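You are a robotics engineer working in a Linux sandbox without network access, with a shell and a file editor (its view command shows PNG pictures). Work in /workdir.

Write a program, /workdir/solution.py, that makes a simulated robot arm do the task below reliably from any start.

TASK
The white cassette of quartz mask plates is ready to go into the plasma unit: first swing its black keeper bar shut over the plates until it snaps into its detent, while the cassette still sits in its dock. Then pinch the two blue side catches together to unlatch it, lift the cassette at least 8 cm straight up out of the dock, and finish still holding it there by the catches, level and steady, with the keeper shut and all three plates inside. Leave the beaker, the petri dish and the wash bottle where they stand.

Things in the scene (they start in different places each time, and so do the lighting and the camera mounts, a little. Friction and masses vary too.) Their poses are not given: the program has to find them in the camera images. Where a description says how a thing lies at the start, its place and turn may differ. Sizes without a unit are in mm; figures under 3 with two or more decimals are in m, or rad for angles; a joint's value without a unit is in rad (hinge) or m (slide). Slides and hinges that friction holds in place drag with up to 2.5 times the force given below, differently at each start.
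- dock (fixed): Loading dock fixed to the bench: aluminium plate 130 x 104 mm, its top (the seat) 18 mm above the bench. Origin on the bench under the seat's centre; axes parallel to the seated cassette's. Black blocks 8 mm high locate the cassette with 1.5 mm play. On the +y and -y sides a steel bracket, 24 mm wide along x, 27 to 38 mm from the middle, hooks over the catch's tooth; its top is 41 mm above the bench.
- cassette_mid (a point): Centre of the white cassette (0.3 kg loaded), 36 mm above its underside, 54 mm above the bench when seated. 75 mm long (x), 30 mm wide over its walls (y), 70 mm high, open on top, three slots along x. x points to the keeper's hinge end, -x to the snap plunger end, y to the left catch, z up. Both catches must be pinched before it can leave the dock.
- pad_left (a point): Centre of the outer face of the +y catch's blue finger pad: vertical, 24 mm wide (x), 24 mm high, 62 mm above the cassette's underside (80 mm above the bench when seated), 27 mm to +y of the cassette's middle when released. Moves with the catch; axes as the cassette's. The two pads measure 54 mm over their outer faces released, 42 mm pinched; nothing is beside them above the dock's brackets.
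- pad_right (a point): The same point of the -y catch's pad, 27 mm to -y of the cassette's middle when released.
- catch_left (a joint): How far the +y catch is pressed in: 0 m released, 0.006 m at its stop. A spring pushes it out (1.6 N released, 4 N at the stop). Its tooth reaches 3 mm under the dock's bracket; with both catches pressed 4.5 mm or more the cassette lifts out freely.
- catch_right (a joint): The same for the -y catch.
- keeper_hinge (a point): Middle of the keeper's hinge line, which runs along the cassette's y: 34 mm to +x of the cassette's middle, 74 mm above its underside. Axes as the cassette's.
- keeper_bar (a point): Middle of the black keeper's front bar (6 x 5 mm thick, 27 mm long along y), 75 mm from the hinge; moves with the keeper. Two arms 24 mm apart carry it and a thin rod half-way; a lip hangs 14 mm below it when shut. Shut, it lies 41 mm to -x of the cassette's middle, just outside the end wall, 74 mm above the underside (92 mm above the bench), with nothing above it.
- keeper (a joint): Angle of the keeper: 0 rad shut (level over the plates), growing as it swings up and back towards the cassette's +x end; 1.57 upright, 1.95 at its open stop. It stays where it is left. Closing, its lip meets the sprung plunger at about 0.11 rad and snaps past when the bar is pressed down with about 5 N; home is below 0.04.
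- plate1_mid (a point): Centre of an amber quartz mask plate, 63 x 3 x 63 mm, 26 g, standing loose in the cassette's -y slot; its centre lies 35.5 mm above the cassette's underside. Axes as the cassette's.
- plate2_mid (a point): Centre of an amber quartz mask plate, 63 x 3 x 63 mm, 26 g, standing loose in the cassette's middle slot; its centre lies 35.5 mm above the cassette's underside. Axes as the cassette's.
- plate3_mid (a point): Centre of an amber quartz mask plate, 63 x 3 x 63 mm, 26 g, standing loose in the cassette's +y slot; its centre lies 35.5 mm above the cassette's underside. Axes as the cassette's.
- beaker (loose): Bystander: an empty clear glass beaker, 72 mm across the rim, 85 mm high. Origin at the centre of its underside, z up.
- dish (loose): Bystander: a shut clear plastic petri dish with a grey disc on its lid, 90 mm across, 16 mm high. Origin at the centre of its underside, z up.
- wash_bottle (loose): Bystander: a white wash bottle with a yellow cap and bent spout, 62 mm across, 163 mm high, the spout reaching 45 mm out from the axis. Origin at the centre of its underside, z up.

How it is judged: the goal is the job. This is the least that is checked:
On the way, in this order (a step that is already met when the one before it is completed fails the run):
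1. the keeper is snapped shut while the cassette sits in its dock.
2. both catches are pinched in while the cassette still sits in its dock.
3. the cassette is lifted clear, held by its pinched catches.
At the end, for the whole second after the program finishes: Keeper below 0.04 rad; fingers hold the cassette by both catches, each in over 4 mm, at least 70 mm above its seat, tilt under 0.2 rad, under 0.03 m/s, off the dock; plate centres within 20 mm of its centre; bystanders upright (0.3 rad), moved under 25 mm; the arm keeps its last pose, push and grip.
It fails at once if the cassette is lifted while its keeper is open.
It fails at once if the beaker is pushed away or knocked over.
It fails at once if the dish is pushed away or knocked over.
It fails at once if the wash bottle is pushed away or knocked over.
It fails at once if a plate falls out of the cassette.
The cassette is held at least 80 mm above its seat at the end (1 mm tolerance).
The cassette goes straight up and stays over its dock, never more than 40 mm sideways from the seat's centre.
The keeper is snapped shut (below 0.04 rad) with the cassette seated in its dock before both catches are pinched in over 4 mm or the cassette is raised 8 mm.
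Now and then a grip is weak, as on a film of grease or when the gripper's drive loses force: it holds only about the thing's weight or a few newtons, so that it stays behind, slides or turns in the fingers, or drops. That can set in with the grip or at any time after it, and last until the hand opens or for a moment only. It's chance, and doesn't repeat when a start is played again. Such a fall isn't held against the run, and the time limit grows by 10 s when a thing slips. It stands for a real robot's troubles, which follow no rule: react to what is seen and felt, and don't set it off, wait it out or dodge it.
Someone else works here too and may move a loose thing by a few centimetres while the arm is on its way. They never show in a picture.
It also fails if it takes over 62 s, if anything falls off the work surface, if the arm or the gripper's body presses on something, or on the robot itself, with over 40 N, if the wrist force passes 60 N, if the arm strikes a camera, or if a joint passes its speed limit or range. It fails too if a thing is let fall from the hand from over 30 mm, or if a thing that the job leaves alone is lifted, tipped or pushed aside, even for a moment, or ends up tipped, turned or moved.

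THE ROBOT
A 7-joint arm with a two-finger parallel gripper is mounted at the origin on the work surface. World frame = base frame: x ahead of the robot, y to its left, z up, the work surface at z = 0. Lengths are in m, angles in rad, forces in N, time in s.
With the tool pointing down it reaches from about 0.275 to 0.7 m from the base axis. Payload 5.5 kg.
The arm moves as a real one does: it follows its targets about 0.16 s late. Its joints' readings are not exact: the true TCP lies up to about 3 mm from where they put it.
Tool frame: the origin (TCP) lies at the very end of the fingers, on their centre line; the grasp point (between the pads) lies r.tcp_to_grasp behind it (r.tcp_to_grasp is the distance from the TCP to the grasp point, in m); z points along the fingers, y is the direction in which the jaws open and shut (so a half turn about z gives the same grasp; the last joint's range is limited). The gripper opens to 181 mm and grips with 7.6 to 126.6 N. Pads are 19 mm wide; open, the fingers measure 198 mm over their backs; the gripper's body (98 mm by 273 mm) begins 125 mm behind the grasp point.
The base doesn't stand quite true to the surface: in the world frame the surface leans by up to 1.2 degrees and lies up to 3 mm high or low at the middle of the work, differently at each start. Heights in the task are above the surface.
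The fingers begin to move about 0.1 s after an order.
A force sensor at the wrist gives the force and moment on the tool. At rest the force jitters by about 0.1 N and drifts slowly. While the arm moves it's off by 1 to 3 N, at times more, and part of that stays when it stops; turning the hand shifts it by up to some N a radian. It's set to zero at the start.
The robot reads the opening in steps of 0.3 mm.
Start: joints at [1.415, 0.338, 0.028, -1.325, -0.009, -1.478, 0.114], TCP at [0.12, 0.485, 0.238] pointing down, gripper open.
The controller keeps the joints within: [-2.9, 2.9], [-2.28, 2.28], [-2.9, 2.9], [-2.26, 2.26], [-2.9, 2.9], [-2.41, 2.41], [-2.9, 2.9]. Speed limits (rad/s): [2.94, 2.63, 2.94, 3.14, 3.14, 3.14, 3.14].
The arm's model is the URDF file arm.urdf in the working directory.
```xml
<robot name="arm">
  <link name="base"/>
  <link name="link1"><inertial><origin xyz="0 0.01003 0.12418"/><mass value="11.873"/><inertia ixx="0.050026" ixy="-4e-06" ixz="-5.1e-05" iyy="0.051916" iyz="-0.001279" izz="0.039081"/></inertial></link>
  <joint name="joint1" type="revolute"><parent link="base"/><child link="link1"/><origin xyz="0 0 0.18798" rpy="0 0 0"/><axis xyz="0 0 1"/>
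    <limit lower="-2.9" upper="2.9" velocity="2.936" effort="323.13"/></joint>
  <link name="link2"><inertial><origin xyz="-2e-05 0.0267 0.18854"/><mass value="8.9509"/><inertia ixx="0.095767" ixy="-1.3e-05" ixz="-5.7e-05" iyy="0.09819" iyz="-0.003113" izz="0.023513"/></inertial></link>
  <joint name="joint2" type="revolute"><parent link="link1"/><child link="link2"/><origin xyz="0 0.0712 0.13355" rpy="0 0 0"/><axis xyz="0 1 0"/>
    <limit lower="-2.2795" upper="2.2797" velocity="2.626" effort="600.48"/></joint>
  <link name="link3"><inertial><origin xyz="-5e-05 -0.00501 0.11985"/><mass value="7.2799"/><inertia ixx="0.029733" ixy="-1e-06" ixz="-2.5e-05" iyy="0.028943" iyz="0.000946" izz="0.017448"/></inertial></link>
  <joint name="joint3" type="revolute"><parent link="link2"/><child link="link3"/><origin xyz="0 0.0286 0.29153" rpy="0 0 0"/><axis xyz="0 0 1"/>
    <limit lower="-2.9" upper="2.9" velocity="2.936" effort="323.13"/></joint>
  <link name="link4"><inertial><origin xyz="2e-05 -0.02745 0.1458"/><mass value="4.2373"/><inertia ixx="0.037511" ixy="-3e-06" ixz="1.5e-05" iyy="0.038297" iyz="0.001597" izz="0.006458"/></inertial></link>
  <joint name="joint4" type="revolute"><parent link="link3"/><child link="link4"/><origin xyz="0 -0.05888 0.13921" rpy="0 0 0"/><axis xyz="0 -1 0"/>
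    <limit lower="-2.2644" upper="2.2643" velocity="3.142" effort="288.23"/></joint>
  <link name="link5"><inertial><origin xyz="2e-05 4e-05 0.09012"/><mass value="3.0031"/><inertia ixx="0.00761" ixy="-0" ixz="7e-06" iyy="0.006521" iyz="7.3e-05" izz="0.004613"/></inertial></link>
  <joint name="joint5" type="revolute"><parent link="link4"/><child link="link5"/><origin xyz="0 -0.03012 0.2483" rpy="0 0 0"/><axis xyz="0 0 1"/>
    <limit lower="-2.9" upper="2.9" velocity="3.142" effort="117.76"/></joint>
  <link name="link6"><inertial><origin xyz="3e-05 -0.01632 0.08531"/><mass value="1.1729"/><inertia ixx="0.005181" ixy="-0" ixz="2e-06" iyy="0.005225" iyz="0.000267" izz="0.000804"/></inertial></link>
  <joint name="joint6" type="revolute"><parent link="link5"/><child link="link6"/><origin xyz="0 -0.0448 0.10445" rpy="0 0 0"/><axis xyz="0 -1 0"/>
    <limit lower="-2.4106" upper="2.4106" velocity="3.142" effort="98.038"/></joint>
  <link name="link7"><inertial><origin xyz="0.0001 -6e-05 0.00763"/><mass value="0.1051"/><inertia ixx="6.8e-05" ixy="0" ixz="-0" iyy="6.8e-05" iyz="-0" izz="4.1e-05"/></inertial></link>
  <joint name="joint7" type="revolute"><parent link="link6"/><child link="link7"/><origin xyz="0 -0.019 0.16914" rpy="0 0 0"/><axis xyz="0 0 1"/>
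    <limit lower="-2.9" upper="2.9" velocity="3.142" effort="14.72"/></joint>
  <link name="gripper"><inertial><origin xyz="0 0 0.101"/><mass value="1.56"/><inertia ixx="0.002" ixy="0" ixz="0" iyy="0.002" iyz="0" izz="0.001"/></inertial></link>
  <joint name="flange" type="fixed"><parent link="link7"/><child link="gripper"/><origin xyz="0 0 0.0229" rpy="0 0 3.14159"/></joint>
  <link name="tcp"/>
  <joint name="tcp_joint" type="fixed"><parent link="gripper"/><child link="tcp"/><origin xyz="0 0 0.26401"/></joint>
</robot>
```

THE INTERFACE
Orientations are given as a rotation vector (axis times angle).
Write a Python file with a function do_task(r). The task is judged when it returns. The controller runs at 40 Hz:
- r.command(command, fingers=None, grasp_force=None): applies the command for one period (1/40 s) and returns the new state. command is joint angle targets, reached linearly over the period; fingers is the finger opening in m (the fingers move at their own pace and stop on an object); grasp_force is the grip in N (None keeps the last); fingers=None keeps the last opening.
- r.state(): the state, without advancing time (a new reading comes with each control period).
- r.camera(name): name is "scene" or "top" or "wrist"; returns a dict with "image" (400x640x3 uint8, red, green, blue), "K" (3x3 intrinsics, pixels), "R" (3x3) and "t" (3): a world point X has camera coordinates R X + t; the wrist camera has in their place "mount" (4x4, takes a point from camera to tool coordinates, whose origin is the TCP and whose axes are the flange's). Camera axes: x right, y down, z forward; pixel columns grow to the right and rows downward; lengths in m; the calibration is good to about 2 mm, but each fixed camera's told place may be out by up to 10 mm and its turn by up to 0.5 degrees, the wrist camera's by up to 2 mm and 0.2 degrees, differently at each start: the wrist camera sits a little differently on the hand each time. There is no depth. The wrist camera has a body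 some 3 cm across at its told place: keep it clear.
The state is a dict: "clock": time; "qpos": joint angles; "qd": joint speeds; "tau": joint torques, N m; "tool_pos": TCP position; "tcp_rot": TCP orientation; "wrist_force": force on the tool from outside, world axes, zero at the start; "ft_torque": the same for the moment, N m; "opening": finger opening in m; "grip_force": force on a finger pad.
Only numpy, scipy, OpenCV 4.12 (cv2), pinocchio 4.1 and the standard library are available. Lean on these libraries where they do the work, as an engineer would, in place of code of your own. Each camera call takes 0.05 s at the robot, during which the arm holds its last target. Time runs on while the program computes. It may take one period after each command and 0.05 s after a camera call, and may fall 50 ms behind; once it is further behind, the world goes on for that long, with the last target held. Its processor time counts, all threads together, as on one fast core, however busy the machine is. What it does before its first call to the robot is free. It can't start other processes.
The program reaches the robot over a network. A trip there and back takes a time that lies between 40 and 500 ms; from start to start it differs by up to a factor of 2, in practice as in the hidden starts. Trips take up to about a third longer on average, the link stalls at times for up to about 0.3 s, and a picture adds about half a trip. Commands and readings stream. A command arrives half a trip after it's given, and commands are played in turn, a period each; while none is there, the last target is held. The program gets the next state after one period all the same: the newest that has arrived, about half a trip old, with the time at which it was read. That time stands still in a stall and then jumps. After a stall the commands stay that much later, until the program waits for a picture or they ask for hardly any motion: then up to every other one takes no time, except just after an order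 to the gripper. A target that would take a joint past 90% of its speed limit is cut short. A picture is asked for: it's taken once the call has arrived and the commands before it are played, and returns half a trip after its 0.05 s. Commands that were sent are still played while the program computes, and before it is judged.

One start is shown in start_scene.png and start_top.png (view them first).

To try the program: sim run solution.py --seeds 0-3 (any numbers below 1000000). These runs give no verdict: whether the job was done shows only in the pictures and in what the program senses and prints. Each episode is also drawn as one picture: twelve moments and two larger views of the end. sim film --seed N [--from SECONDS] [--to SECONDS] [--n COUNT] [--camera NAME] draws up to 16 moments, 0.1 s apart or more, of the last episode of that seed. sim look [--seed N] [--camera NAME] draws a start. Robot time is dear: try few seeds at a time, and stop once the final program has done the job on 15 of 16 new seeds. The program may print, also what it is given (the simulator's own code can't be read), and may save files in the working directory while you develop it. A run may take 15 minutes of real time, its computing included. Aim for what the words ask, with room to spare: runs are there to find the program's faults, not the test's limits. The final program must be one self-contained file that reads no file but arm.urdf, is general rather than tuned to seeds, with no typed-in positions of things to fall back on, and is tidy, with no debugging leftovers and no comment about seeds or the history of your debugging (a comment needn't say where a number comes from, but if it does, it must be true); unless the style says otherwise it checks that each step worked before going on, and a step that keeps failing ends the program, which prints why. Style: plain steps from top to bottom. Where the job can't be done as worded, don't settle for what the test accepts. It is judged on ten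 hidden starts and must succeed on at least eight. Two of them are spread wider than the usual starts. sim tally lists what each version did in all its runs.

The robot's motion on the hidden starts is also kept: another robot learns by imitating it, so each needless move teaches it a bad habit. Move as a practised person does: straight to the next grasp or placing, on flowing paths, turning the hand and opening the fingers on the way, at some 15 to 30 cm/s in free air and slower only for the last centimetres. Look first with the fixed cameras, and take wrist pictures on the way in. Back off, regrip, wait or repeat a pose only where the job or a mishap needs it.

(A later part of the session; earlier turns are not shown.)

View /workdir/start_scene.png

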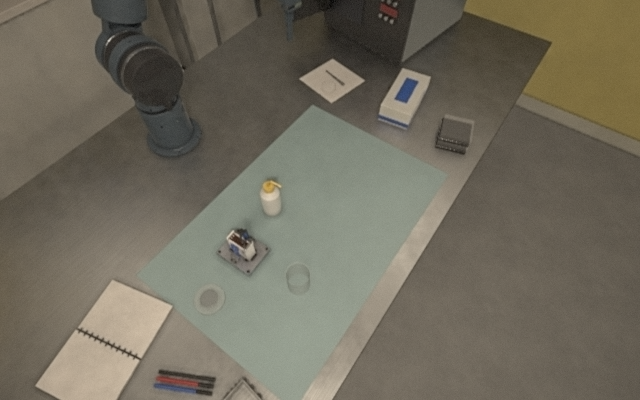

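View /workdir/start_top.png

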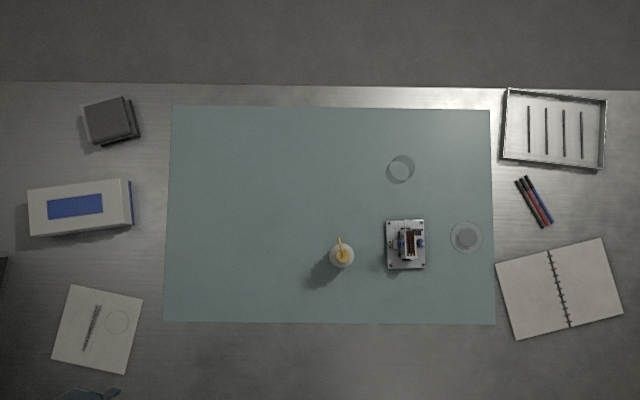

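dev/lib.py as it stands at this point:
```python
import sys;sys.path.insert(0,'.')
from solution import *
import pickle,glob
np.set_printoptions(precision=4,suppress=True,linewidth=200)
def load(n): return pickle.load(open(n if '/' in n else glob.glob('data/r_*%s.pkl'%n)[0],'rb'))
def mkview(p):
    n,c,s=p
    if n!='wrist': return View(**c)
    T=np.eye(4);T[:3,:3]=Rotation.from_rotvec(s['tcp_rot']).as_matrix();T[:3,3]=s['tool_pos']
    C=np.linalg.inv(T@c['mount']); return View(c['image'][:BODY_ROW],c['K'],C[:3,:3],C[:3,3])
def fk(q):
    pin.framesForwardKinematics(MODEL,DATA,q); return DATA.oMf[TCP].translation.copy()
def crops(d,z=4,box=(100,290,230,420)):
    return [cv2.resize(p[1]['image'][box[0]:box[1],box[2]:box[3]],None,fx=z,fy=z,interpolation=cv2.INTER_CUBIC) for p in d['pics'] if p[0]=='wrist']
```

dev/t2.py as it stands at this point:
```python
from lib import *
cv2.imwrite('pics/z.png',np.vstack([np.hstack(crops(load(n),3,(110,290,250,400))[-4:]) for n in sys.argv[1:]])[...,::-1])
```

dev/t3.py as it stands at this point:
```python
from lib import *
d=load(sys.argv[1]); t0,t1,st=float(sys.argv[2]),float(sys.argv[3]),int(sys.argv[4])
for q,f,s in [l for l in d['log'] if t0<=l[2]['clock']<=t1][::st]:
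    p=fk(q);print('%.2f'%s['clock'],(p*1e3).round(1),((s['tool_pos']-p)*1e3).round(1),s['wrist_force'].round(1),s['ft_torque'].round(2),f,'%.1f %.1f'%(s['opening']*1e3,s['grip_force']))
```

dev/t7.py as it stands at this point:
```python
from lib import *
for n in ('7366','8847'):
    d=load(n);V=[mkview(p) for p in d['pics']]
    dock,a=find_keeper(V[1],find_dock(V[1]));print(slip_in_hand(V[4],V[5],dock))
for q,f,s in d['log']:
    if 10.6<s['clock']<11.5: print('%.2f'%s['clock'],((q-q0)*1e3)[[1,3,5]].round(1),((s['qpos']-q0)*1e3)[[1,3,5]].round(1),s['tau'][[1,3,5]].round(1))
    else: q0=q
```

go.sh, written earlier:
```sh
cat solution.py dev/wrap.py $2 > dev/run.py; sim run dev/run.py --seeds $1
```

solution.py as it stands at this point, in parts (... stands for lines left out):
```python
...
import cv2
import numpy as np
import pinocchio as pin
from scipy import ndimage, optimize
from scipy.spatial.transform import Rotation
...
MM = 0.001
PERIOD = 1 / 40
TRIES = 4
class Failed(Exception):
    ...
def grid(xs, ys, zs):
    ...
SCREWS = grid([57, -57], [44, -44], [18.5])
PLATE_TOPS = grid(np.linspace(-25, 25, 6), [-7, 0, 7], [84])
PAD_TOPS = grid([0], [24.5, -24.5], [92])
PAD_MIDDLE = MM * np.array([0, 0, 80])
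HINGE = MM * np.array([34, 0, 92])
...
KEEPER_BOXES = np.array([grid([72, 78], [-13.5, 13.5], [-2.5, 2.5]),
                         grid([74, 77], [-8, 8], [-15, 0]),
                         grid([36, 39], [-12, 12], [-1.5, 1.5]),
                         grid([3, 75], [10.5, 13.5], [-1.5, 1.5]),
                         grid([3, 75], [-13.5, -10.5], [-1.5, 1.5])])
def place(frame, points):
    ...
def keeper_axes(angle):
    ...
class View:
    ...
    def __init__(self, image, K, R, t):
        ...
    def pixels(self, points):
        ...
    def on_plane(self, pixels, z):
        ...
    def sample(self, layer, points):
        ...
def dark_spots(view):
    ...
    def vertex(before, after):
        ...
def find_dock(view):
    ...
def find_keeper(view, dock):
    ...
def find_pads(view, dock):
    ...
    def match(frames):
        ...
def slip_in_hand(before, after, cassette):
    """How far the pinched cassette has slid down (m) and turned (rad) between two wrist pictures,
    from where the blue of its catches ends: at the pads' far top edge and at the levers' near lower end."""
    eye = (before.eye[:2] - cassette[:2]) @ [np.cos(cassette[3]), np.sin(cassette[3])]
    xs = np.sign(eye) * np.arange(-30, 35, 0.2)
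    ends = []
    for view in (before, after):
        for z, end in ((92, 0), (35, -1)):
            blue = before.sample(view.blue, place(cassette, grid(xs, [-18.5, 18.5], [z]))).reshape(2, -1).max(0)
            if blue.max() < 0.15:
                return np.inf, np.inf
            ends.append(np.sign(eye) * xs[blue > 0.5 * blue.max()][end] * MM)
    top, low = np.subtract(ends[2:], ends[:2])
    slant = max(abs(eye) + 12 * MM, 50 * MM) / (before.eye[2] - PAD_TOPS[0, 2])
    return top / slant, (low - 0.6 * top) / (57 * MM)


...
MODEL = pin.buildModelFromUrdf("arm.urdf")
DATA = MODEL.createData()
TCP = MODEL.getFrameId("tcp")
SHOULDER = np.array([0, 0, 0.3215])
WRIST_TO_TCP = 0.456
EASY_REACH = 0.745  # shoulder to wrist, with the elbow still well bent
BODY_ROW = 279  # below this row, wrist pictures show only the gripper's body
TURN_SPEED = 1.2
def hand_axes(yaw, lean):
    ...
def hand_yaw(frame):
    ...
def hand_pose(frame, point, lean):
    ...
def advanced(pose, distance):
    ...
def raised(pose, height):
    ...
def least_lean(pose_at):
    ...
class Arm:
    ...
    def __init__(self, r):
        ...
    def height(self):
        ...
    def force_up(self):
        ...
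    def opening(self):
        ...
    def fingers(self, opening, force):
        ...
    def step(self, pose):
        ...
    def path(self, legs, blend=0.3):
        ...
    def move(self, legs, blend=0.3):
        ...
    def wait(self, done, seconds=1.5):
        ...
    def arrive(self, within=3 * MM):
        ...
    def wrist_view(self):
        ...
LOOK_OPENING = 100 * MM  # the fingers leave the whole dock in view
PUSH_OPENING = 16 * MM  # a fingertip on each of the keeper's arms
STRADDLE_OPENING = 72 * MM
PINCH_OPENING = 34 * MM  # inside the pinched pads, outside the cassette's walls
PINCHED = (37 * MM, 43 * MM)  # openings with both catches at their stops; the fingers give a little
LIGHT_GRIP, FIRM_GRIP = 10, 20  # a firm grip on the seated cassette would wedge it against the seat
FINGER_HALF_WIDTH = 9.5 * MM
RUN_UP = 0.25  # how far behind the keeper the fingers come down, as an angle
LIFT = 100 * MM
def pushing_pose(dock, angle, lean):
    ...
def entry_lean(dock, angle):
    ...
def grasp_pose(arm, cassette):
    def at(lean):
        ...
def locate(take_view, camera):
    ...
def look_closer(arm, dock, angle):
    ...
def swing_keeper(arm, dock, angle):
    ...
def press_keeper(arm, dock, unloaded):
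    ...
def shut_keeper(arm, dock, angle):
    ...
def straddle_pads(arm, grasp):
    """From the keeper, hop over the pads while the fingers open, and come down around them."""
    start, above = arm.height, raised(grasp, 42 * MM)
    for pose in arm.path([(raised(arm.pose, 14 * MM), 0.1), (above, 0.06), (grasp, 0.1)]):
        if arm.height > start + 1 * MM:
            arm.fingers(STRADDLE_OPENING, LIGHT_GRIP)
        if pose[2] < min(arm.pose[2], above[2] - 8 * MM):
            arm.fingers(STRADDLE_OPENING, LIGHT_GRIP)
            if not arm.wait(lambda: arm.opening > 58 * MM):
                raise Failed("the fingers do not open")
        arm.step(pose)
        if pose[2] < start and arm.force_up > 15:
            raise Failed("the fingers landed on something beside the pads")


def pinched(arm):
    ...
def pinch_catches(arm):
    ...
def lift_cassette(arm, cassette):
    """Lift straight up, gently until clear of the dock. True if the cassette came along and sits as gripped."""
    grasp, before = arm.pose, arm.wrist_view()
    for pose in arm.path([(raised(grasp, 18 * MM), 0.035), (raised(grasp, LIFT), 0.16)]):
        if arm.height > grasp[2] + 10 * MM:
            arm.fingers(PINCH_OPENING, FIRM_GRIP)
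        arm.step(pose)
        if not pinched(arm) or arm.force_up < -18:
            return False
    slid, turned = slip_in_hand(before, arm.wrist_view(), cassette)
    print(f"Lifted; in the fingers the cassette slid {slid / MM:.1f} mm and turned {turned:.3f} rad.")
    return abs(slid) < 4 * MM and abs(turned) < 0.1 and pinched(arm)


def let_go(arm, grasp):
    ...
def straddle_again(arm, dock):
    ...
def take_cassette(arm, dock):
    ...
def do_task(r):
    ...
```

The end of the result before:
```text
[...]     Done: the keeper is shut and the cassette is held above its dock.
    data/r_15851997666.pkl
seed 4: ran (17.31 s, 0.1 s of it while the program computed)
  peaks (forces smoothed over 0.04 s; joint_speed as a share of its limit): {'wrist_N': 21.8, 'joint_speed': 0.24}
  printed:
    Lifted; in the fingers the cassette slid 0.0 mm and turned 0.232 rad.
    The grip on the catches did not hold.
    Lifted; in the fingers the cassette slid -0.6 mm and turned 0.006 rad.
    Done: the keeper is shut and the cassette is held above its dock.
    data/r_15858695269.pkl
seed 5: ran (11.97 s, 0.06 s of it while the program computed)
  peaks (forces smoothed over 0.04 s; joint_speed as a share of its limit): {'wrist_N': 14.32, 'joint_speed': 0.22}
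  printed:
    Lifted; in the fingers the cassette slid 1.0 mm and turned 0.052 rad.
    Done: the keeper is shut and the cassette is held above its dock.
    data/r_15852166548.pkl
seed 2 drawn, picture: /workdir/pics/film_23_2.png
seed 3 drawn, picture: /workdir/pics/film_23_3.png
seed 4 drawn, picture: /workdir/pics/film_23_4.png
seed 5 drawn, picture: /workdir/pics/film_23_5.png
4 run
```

```bash
cd /workdir; cat > dev/t2.py <<'E'
from lib import *
cv2.imwrite('pics/z.png',np.vstack([np.hstack(sum([crops(load(n),4,(140,285,275,380))[1:3] for n in ns.split(',')],[])) for ns in sys.argv[1:]])[...,::-1])
E
python dev/t2.py 1520,7666 5269,6548; python dev/t3.py 5269 7.3 12.5 4
```

View /workdir/pics/z.png

View /workdir/pics/film_23_4.png

```text
7.32 [674.4  34.6  94. ] [-0.1  0.2  1. ] [-0.2  1.9  3.8] [ 0.35  0.35 -0.02] None 16.1 1.7
7.41 [674.4  34.6  95.2] [ 0.   0.  -0.3] [-0.6  2.3  6. ] [ 0.39  0.49 -0.02] None 16.1 2.9
7.52 [674.6  34.5 101.4] [-0.1  0.1 -6.7] [-1.3  2.4  8.4] [ 0.44  0.6  -0.02] None 16.1 4.2
7.62 [676.7  33.4 107.4] [ -2.3   1.3 -12.7] [-1.2  2.4  8.4] [ 0.43  0.61 -0.01] None 16.1 4.2
7.72 [681.5  30.7 108.8] [ -8.2   3.7 -13.9] [3.2 1.7 5.6] [ 0.22 -0.69  0.01] None 16.1 3.2
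7.82 [686.7  27.9 109.4] [-14.3   5.6  -9.6] [ 0.   0.8 -0.7] [ 0.07  0.15 -0.02] 0.07200000000000001 16.1 0.0
7.92 [691.5  25.2 109.1] [-12.9   6.8  -2.1] [0.6 1.9 1.2] [0.08 0.04 0.01] None 16.1 0.0
8.02 [693.7  24.  103.5] [-9.4  5.4  5.8] [0.3 1.1 0.7] [0.05 0.04 0.01] None 16.7 0.0
8.11 [693.7  24.  103.5] [-5.1  2.7  4.9] [0.2 0.6 0.1] [ 0.03  0.04 -0.01] None 31.0 0.0
8.22 [693.7  24.  103.5] [-1.5  0.5  1.1] [ 1.2  1.  -0.2] [ 0.04 -0.03 -0.02] None 53.8 0.0
8.31 [693.9  23.9  96.4] [-1.9 -0.2  5.5] [ 0.5  0.9 -0.3] [ 0.04  0.06 -0.02] None 68.7 0.0
8.42 [693.9  23.9  86.4] [-1.6 -0.2 15.7] [0.8 1.2 0.7] [ 0.06 -0.   -0.  ] None 71.7 0.0
8.52 [693.9  23.9  76.5] [ 1.2  0.2 25.5] [-0.   0.8  1.4] [ 0.04  0.03 -0.  ] None 72.0 0.0
8.62 [693.9  23.9  69.6] [ 3.9  0.8 26.4] [1.2 0.4 1.1] [ 0.05 -0.   -0.  ] None 72.0 0.0
8.72 [693.9  23.9  68.2] [ 1.4  0.7 16. ] [-0.   1.2 -0.4] [ 0.04  0.08 -0.01] None 72.0 0.0
8.82 [693.9  23.9  68.2] [-0.2  0.8  5.9] [ 0.4  0.6 -1. ] [ 0.01  0.07 -0.01] None 72.0 0.0
8.92 [693.9  23.9  68.2] [-0.7  0.8  1. ] [ 0.5  0.9 -0.3] [0.04 0.05 0.  ] None 72.0 0.0
9.00 [693.9  23.9  68.2] [-0.2  0.6  0.2] [0.7 0.6 0.1] [ 0.03  0.04 -0.  ] None 72.0 0.0
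9.12 [693.9  23.9  68.2] [ 0.1  0.4 -0.1] [0.6 0.5 0.4] [ 0.03  0.05 -0.01] None 61.7 0.0
9.22 [693.9  23.9  68.2] [-0.   0.3 -0.2] [0.7 0.8 8.5] [-0.64  0.27 -0.  ] None 41.6 6.0
9.53 [693.9  23.9  68.4] [ 0.   0.3 -0.3] [ 0.1 -0.5 13.1] [-0.41  0.09  0.01] None 41.0 10.0
9.62 [693.9  23.9  70.1] [ 0.   0.3 -2. ] [ 0.1 -0.5 13.2] [-0.42  0.08 -0.02] None 41.0 10.0
9.72 [693.9  23.9  73.4] [ 0.   0.3 -5.4] [ 0.  -0.5 13. ] [-0.41  0.09 -0.01] None 41.0 10.0
9.82 [693.9  23.9  76.9] [ 0.   0.3 -8.9] [ 0.1 -0.6 13.2] [-0.42  0.09  0.  ] None 41.0 10.0
9.93 [693.9  23.9  80.4] [ -0.4   0.3 -12.4] [ 4.9  1.1 13.3] [ 0.05 -1.31 -0.  ] None 41.0 9.9
10.03 [693.9  23.9  84.3] [ -1.9   0.1 -15.4] [ 4.4  0.4 -0.2] [-0.01 -1.26 -0.03] None 40.7 10.0
10.12 [693.9  23.9  93. ] [ -3.8  -0.3 -22.1] [ 1.1  0.1 -4.4] [-0.09 -0.38 -0.  ] None 40.7 10.0
10.22 [693.9  23.9 107.9] [ -3.1  -0.3 -31. ] [ 0.6  1.4 -3.3] [ 0.04  0.06 -0.01] None 40.7 10.0
10.32 [693.9  23.9 123.9] [ -2.1  -0.4 -37.7] [ 0.3  0.9 -4.6] [ 0.07  0.05 -0.02] None 40.7 10.0
10.43 [693.9  23.9 139.9] [ -1.1  -0.6 -39.9] [ 0.   0.9 -3.7] [ 0.02  0.08 -0.02] None 39.2 20.0
10.53 [693.9  23.9 155.7] [ -0.3  -0.9 -39.8] [-0.   0.9 -3.9] [ 0.05  0.05 -0.02] None 39.2 20.0
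10.62 [693.9  23.9 166.2] [ -0.1  -1.3 -34.5] [ 0.2  0.2 -3.4] [ 0.05  0.06 -0.01] None 39.2 20.0
10.72 [693.9  23.9 168.2] [  0.1  -1.6 -22. ] [ 0.2 -0.  -2.9] [ 0.03  0.11 -0.02] None 39.2 20.0
10.82 [693.9  23.9 168.2] [ 1.  -1.8 -8.1] [ 0.6  0.5 -2. ] [ 0.06  0.07 -0.02] None 39.2 20.0
10.93 [693.9  23.9 168.2] [ 1.2 -1.9 -1.7] [ 0.6  1.1 -2.3] [ 0.07  0.04 -0.  ] None 39.2 20.0
11.22 [693.9  23.9 166.1] [ 0.  -1.7  2.8] [ 0.3  0.9 -2.7] [ 0.05  0.08 -0.02] None 39.2 20.0
11.32 [693.9  23.9 154.4] [ 0.1 -1.  14.6] [ 0.3  1.  -3.1] [ 0.06  0.07 -0.01] None 39.2 20.0
11.43 [693.9  23.9 136.7] [ 0.3 -0.5 32.3] [-1.2  1.  -1.7] [ 0.05  0.32 -0.01] None 39.2 20.0
11.52 [693.9  23.9 118.7] [ 3.6  0.1 44.7] [ 1.8  1.  -1.1] [ 0.04 -0.12  0.  ] None 39.2 20.0
11.62 [693.9  23.9 101.7] [ 2.   0.2 45.6] [ 0.1  0.4 -3.6] [ 0.02  0.15 -0.  ] 0.034 39.2 20.0
11.72 [693.9  23.9  91.7] [ 2.1  0.6 40.7] [ 0.7  1.1 -1. ] [ 0.01  0.08 -0.  ] None 41.0 6.0
11.82 [693.9  23.9  87.6] [ 2.4  1.1 29.5] [ 0.5  0.9 -2.9] [0.07 0.07 0.  ] None 40.7 10.0
11.91 [693.9  23.9  84.1] [ 1.8  1.3 21.4] [-0.2  0.4 -3.2] [ 0.05  0.11 -0.01] None 40.7 10.0
12.03 [693.9  23.9  80.6] [ 1.2  1.5 13.8] [ 0.6  0.6 -3.2] [ 0.05  0.08 -0.  ] None 40.7 10.0
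12.12 [693.9  23.9  77.1] [ 1.   1.6 11.4] [ 0.4  1.  -3.2] [ 0.05  0.08 -0.01] None 40.7 10.0
12.22 [693.9  23.9  73.6] [ 0.7  1.7 10.4] [ 0.4  1.  -3.3] [ 0.05  0.07 -0.01] None 40.7 10.0
12.30 [693.9  23.9  70.3] [ 0.5  1.7 10.7] [ 0.4  0.6 -3. ] [ 0.03  0.06 -0.01] None 40.7 10.0
12.42 [693.9  23.9  68.4] [0.5 1.7 8.2] [ 1.8 -0.9  4.2] [-0.32 -0.32 -0.04] None 40.7 10.0
```

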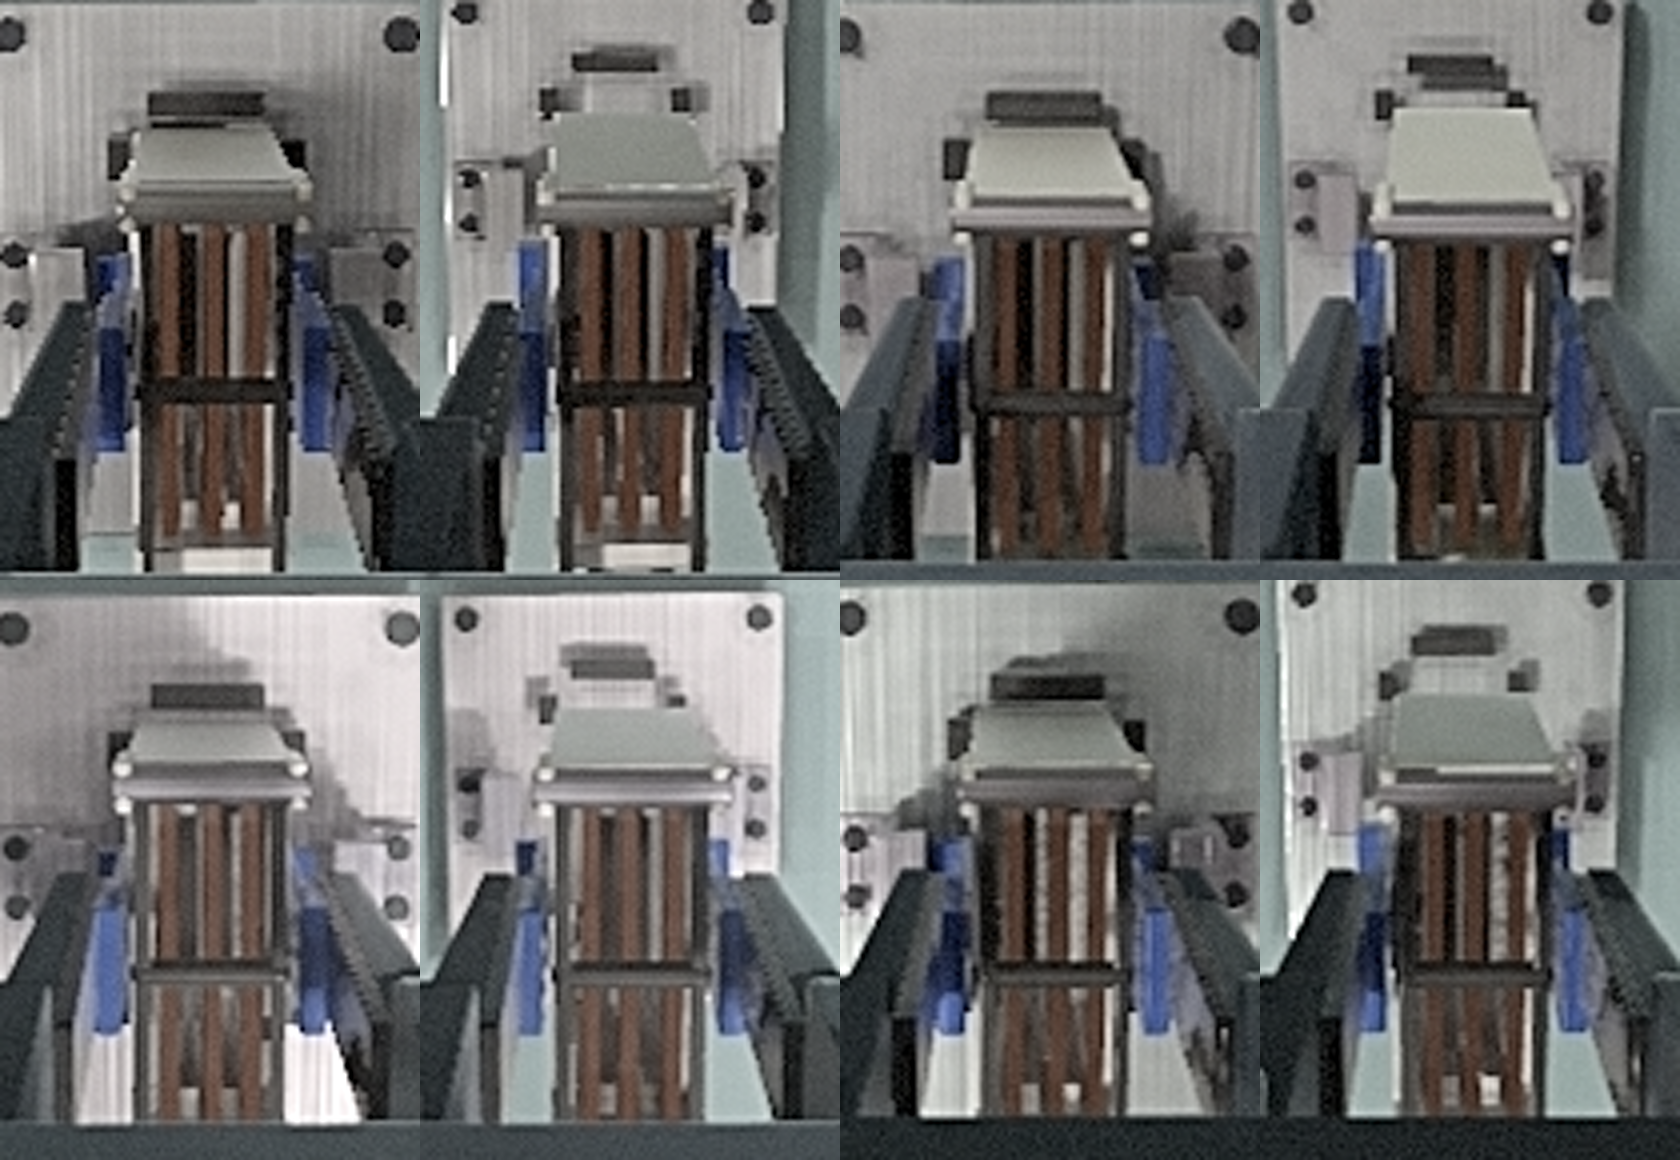

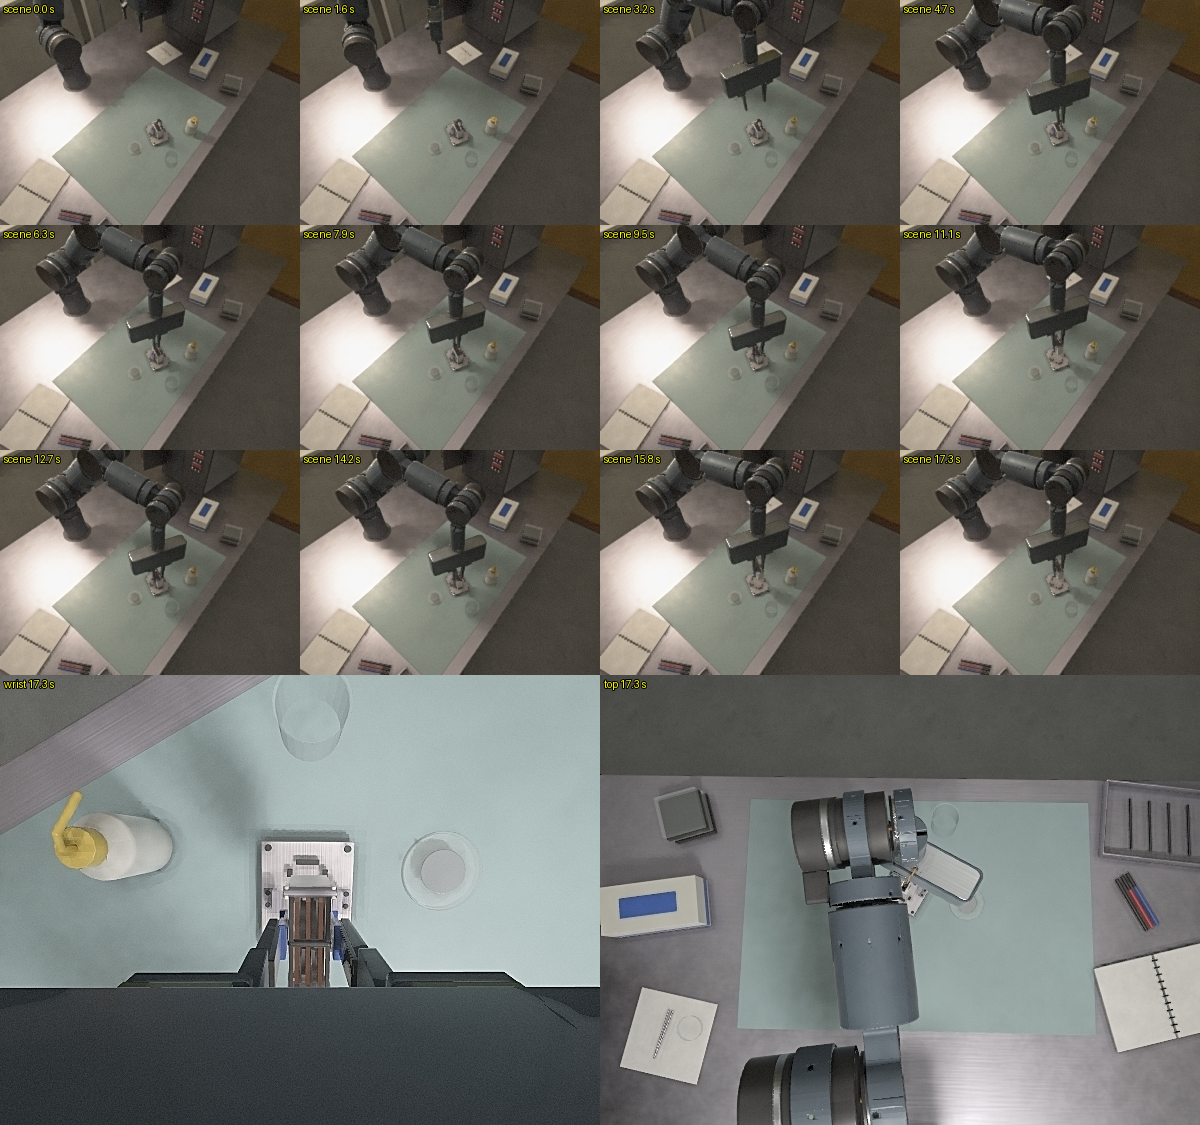

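```bash
cd /workdir; cat > dev/exp.py <<'E'

def do_task(r):
    arm=Arm(r)
    send=r.command
    class P:
        off=np.zeros(7)
        def command(s,q,*a): return send(q+s.off,*a)
    p=P(); arm.r=p
    for xy in ((0.45,0.1),(0.66,0.0)):
        g=np.array([*xy,0.215,0.3,0])
        arm.move([(raised(g,0.04),0.3)],0.6)
        for amp,fade,v in ((0,1,.035),(4,.8,.035),(7,.8,.035),(7,1.4,.035),(10,.8,.035)):
            arm.move([(raised(g,0.04),.16),(g,0.1)]); arm.arrive(); arm.wait(lambda:False,0.5)
            p0=arm.state['tool_pos'].copy(); q0=arm.q.copy(); out=[]; t0=arm.state['clock']
            for k,pose in enumerate(arm.path([(raised(g,0.016),v),(raised(g,0.06),0.16)])):
                t=k*PERIOD
                d=arm.q-q0; d=np.where(abs(d)>0.15*abs(d).max(),np.sign(d),0)
                p.off=d*amp*1e-3*min(t/0.15,1)*np.clip(1-(t-0.15)/fade,0,1)
                arm.step(pose); out.append(np.r_[(arm.state['tool_pos']-p0)*1e3,arm.state['clock']-t0])
            p.off=np.zeros(7)
            for _ in range(10): arm.step(arm.pose); out.append(np.r_[(arm.state['tool_pos']-p0)*1e3,arm.state['clock']-t0])
            o=np.array(out); z=np.maximum.accumulate(o[:,2])
            print(xy,amp,fade,'x at z=.5,2,5,8,12,25,45',np.interp([.5,2,5,8,12,25,45],z,o[:,0]).round(1),'y',np.interp([8],z,o[:,1]).round(1),'t8 %.2f'%np.interp(8,z,o[:,3]))
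E
cat solution.py dev/exp.py > dev/run.py; sim run dev/run.py --seeds 2-3
```

```text
seed 2: ran (32.26 s)
  peaks (forces smoothed over 0.04 s; joint_speed as a share of its limit): {'wrist_N': 2.49, 'joint_speed': 0.42}
  printed:
    (0.45, 0.1) 0 1 x at z=.5,2,5,8,12,25,45 [-2.7 -2.8 -1.8 -1.1 -1.1 -1.1  0.2] y [-0.5] t8 0.67
    (0.45, 0.1) 4 0.8 x at z=.5,2,5,8,12,25,45 [-2.4 -2.5 -1.5 -0.7 -0.5 -0.9  0.3] y [-0.3] t8 0.62
    (0.45, 0.1) 7 0.8 x at z=.5,2,5,8,12,25,45 [-1.9 -2.3 -1.5 -0.5 -0.2 -1.2  0.3] y [-0.3] t8 0.55
    (0.45, 0.1) 7 1.4 x at z=.5,2,5,8,12,25,45 [-1.8 -2.3 -1.6 -0.6  0.  -0.9  0.2] y [-0.3] t8 0.55
    (0.45, 0.1) 10 0.8 x at z=.5,2,5,8,12,25,45 [-1.3 -2.1 -1.5 -0.5  0.4 -0.8  0.2] y [-0.3] t8 0.49
    (0.66, 0.0) 0 1 x at z=.5,2,5,8,12,25,45 [-1.1 -1.7 -1.3 -0.6  0.3 -1.3 -0.2] y [-0.4] t8 0.58
    (0.66, 0.0) 4 0.8 x at z=.5,2,5,8,12,25,45 [-1.5 -1.9 -1.4 -0.7 -0.  -1.4 -0.3] y [-0.2] t8 0.54
    (0.66, 0.0) 7 0.8 x at z=.5,2,5,8,12,25,45 [-1.1 -1.8 -1.6 -0.6 -0.3 -1.6 -0.4] y [-0.3] t8 0.53
    (0.66, 0.0) 7 1.4 x at z=.5,2,5,8,12,25,45 [-1.6 -2.1 -1.6 -0.9 -0.3 -2.  -0.7] y [0.1] t8 0.53
    (0.66, 0.0) 10 0.8 x at z=.5,2,5,8,12,25,45 [-1.4 -2.2 -1.8 -1.  -0.4 -1.9 -0.5] y [-0.4] t8 0.52
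seed 3: ran (31.72 s)
  peaks (forces smoothed over 0.04 s; joint_speed as a share of its limit): {'wrist_N': 1.78, 'joint_speed': 0.42}
  printed:
    (0.45, 0.1) 0 1 x at z=.5,2,5,8,12,25,45 [-2.7 -2.8 -1.8 -1.1 -1.1 -1.1  0.2] y [-0.5] t8 0.67
    (0.45, 0.1) 4 0.8 x at z=.5,2,5,8,12,25,45 [-2.4 -2.5 -1.5 -0.7 -0.5 -0.9  0.3] y [-0.3] t8 0.61
    (0.45, 0.1) 7 0.8 x at z=.5,2,5,8,12,25,45 [-1.8 -2.3 -1.5 -0.5 -0.1 -0.9  0.3] y [-0.3] t8 0.54
    (0.45, 0.1) 7 1.4 x at z=.5,2,5,8,12,25,45 [-1.8 -2.3 -1.6 -0.6  0.  -0.9  0.3] y [-0.3] t8 0.53
    (0.45, 0.1) 10 0.8 x at z=.5,2,5,8,12,25,45 [-1.2 -2.1 -1.5 -0.5  0.4 -1.1  0.1] y [-0.3] t8 0.49
    (0.66, 0.0) 0 1 x at z=.5,2,5,8,12,25,45 [-1.2 -1.7 -1.2 -0.5  0.2 -1.  -0.2] y [-0.2] t8 0.56
    (0.66, 0.0) 4 0.8 x at z=.5,2,5,8,12,25,45 [-1.4 -2.  -1.5 -0.7 -0.1 -1.4 -0.3] y [0.1] t8 0.53
    (0.66, 0.0) 7 0.8 x at z=.5,2,5,8,12,25,45 [-1.5 -2.1 -1.6 -0.8 -0.2 -1.7 -0.4] y [-0.4] t8 0.52
    (0.66, 0.0) 7 1.4 x at z=.5,2,5,8,12,25,45 [-1.6 -2.2 -1.7 -0.9 -0.3 -2.  -0.7] y [0.3] t8 0.51
    (0.66, 0.0) 10 0.8 x at z=.5,2,5,8,12,25,45 [-1.5 -2.2 -1.8 -1.  -0.4 -1.8 -0.5] y [-0.3] t8 0.49
seed 2 drawn, picture: /workdir/pics/film_25_2.png
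seed 3 drawn, picture: /workdir/pics/film_25_3.png
2 run
```

```bash
cd /workdir; cat > dev/t7.py <<'E'
from lib import *
rows=[]
for n,a,b in (('7366',4,5),('8847',4,5),('1520',2,3),('7666',2,3),('5269',2,3),('5269',5,6),('6548',2,3)):
    d=load(n);V=[mkview(p) for p in d['pics']]
    dock,_=find_keeper(V[1],find_dock(V[1]));print(n,np.array(slip_in_hand(V[a],V[b],dock)))
    for k in (a,b):
        xs=np.arange(-4,22,1.5)
        print('   ',V[a].sample(V[k].blue,place(dock,grid(xs,[-22,-20,-18,18,20,22],[35]))).reshape(6,-1).max(0).round(2))
E
python dev/t7.py
```

```text
7366 [ 0.0015 -0.2554]
    [ 0.13  0.12  0.16  0.22  0.26  0.28  0.28  0.26  0.2   0.12  0.05  0.01 -0.01 -0.01 -0.01 -0.01 -0.01 -0.02]
    [ 0.16  0.16  0.18  0.21  0.24  0.26  0.27  0.28  0.27  0.25  0.17  0.07 -0.   -0.02 -0.02 -0.01 -0.01 -0.01]
8847 [0.001  0.0519]
    [ 0.15  0.11  0.12  0.14  0.18  0.21  0.23  0.22  0.2   0.15  0.09  0.04  0.01 -0.01 -0.02 -0.02 -0.02 -0.02]
    [ 0.15  0.14  0.14  0.15  0.17  0.2   0.23  0.25  0.25  0.26  0.25  0.22  0.14  0.04 -0.01 -0.01 -0.02 -0.02]
1520 [-0.0005  0.0372]
    [ 0.18  0.17  0.17  0.2   0.31  0.36  0.38  0.38  0.28  0.18  0.1   0.02 -0.01 -0.01 -0.02 -0.02 -0.02 -0.03]
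    [ 0.17  0.17  0.19  0.22  0.26  0.3   0.32  0.33  0.33  0.3   0.22  0.1   0.02 -0.02 -0.04 -0.04 -0.05 -0.05]
7666 [0.0005 0.0119]
    [ 0.22  0.22  0.23  0.25  0.26  0.27  0.27  0.26  0.22  0.12  0.04 -0.   -0.02 -0.02 -0.02 -0.02 -0.02 -0.02]
    [ 0.23  0.24  0.25  0.28  0.3   0.31  0.31  0.31  0.31  0.3   0.25  0.16  0.09  0.02 -0.03 -0.04 -0.04 -0.04]
5269 [0.     0.2316]
    [ 0.2   0.15  0.12  0.13  0.16  0.2   0.21  0.2   0.15  0.08  0.02  0.01 -0.   -0.01 -0.01 -0.01 -0.01 -0.01]
    [ 0.16  0.11  0.09  0.1   0.12  0.17  0.21  0.22  0.24  0.18  0.1   0.04  0.01 -0.   -0.01 -0.01 -0.    0.  ]
5269 [ 0.0006 -0.0091]
    [ 0.25  0.2   0.14  0.12  0.13  0.16  0.22  0.23  0.22  0.18  0.1   0.04  0.01  0.   -0.   -0.01 -0.01 -0.01]
    [ 0.22  0.15  0.08  0.06  0.07  0.14  0.22  0.24  0.22  0.14  0.07  0.02  0.01  0.    0.   -0.   -0.   -0.01]
6548 [0.001  0.0519]
    [ 0.18  0.19  0.2   0.2   0.23  0.26  0.27  0.26  0.23  0.15  0.06  0.02  0.01  0.    0.   -0.   -0.01 -0.01]
    [ 0.12  0.12  0.12  0.16  0.21  0.25  0.28  0.3   0.3   0.27  0.21  0.09  0.02 -0.01 -0.01 -0.01 -0.02 -0.02]
```

```bash
cd /workdir; python - <<'E'
s=open('solution.py').read()
a=s.index('    xs = np.sign(eye) * np.arange'); b=s.index('    slant = ')
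s=s[:a]+'''    xs = np.arange(-30, 35, 0.2)  # towards the camera

    def blue_along(view, ys, z):
        points = place(cassette, grid(np.sign(eye) * xs, ys, [z]))
        return before.sample(view.blue, points).reshape(len(ys), -1).max(0)

    ends = []
    for view in (before, after):
        pads, levers = blue_along(view, [-18.5, 18.5], 92), blue_along(view, [-22, -20, -18, 18, 20, 22], 35)
        if min(pads.max(), levers.max()) < 0.14:
            return np.inf, np.inf
        ends.append([xs[pads > 0.5 * pads.max()][0], xs[levers > 0.11][-1]])
    top, low = np.subtract(ends[1], ends[0]) * MM
'''+s[b:]
s=s.replace('''    start, above = arm.height, raised(grasp, 42 * MM)
    for pose in arm.path([(raised(arm.pose, 14 * MM), 0.1), (above, 0.06), (grasp, 0.1)]):
        if arm.height > start + 1 * MM:
            arm.fingers(STRADDLE_OPENING, LIGHT_GRIP)
        if pose[2] < min(arm.pose[2], above[2] - 8 * MM):
            arm.fingers(STRADDLE_OPENING, LIGHT_GRIP)
            if not arm.wait(lambda: arm.opening > 58 * MM):
                raise Failed("the fingers do not open")
        arm.step(pose)
''','''    start, above = arm.pose[2], raised(grasp, 44 * MM)
    for pose in arm.path([(raised(arm.pose, 18 * MM), 0.1), (above, 0.06), (grasp, 0.1)]):
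        if pose[2] > start + 14 * MM:
            arm.fingers(STRADDLE_OPENING, LIGHT_GRIP)
        if pose[2] < min(arm.pose[2], grasp[2] + 28 * MM) and not arm.wait(lambda: arm.opening > 50 * MM):
            raise Failed("the fingers do not open")
        arm.step(pose)
''')
s=s.replace('''    """Lift straight up, gently until clear of the dock. True if the cassette came along and sits as gripped."""
    grasp, before = arm.pose, arm.wrist_view()
    for pose in arm.path([(raised(grasp, 18 * MM), 0.035), (raised(grasp, LIFT), 0.16)]):
''','''    """Lift straight up, gently until clear of the dock. True if the cassette came along and sits as gripped.
    Joint friction draws the hand towards the base as it starts to rise, so the target leads the other way."""
    grasp, before = arm.pose, arm.wrist_view()
    outwards = np.r_[grasp[:2] / np.linalg.norm(grasp[:2]), 0, 0, 0]
    legs = [(raised(grasp, 8 * MM) + 2.5 * MM * outwards, 0.04), (raised(grasp, 24 * MM) + 1.5 * MM * outwards, 0.035),
            (raised(grasp, LIFT), 0.16)]
    for pose in arm.path(legs):
''')
open('solution.py','w').write(s)
E
python dev/t7.py | grep -v '^ '
cat > dev/drop.py <<'E'

def _tamper(s,f,g):
    if not s.log: return f,g
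    st=s.log[-1][2]
    if not hasattr(s,'z0') and 0.037<st['opening']<0.043 and st['grip_force']>8:
        s.z0=st['tool_pos'][2]; s.n=0; s.h=(0.004,0.02,0.05,0.08)[int(st['tool_pos'][0]*1e3)%4]; print('test drop ordered at',s.h)
    if hasattr(s,'z0') and s.n==0 and st['tool_pos'][2]>s.z0+s.h: s.n=1; return 0.056,10
    return f,g
E
sh dev/go.sh 6-9 dev/drop.py
```

```text
7366 [0.0015 0.0323]
8847 [0.001  0.0625]
1520 [-0.0005  0.0302]
7666 [0.0005 0.0646]
5269 [0.     0.0351]
5269 [ 0.0006 -0.0161]
6548 [0.001  0.0344]
seed 6: ran (15.35 s, 0.12 s of it while the program computed)
  peaks (forces smoothed over 0.04 s; joint_speed as a share of its limit): {'wrist_N': 15.74, 'joint_speed': 0.23}
  printed:
    test drop ordered at 0.05
    Lifted; in the fingers the cassette slid 52.6 mm and turned 0.023 rad.
    The grip on the catches did not hold.
    Stopped: the cassette is no longer standing on its dock.
    data/r_16020619247.pkl
seed 7: stopped at 18.86 s: the force at the wrist passed 60 N (18.86 s, 0.24 s of it while the program computed)
  peaks (forces smoothed over 0.04 s; joint_speed as a share of its limit): {'wrist_N': 66.49, 'joint_speed': 0.25}
  printed:
    test drop ordered at 0.02
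    The grip on the catches did not hold.
    The grip on the catches did not hold.
    data/r_16027876326.pkl
seed 8: ran (28.02 s, 0.46 s of it while the program computed)
  peaks (forces smoothed over 0.04 s; joint_speed as a share of its limit): {'wrist_N': 40.09, 'joint_speed': 0.23}
  printed:
    test drop ordered at 0.08
    Lifted; in the fingers the cassette slid -1.0 mm and turned 0.022 rad.
    The grip on the catches did not hold.
    The grip on the catches did not hold.
    The grip on the catches did not hold.
    The grip on the catches did not hold.
    Stopped: the cassette keeps slipping.
    data/r_16037158304.pkl
seed 9: ran (14.13 s, 0.07 s of it while the program computed)
  peaks (forces smoothed over 0.04 s; joint_speed as a share of its limit): {'wrist_N': 14.07, 'joint_speed': 0.22}
  printed:
    test drop ordered at 0.08
    Lifted; in the fingers the cassette slid 45.5 mm and turned -0.190 rad.
    The grip on the catches did not hold.
    Stopped: the cassette is no longer standing on its dock.
    data/r_16021583109.pkl
seed 6 drawn, picture: /workdir/pics/film_29_6.png
seed 7 drawn, picture: /workdir/pics/film_29_7.png
seed 8 drawn, picture: /workdir/pics/film_29_8.png
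seed 9 drawn, picture: /workdir/pics/film_29_9.png
4 run
```

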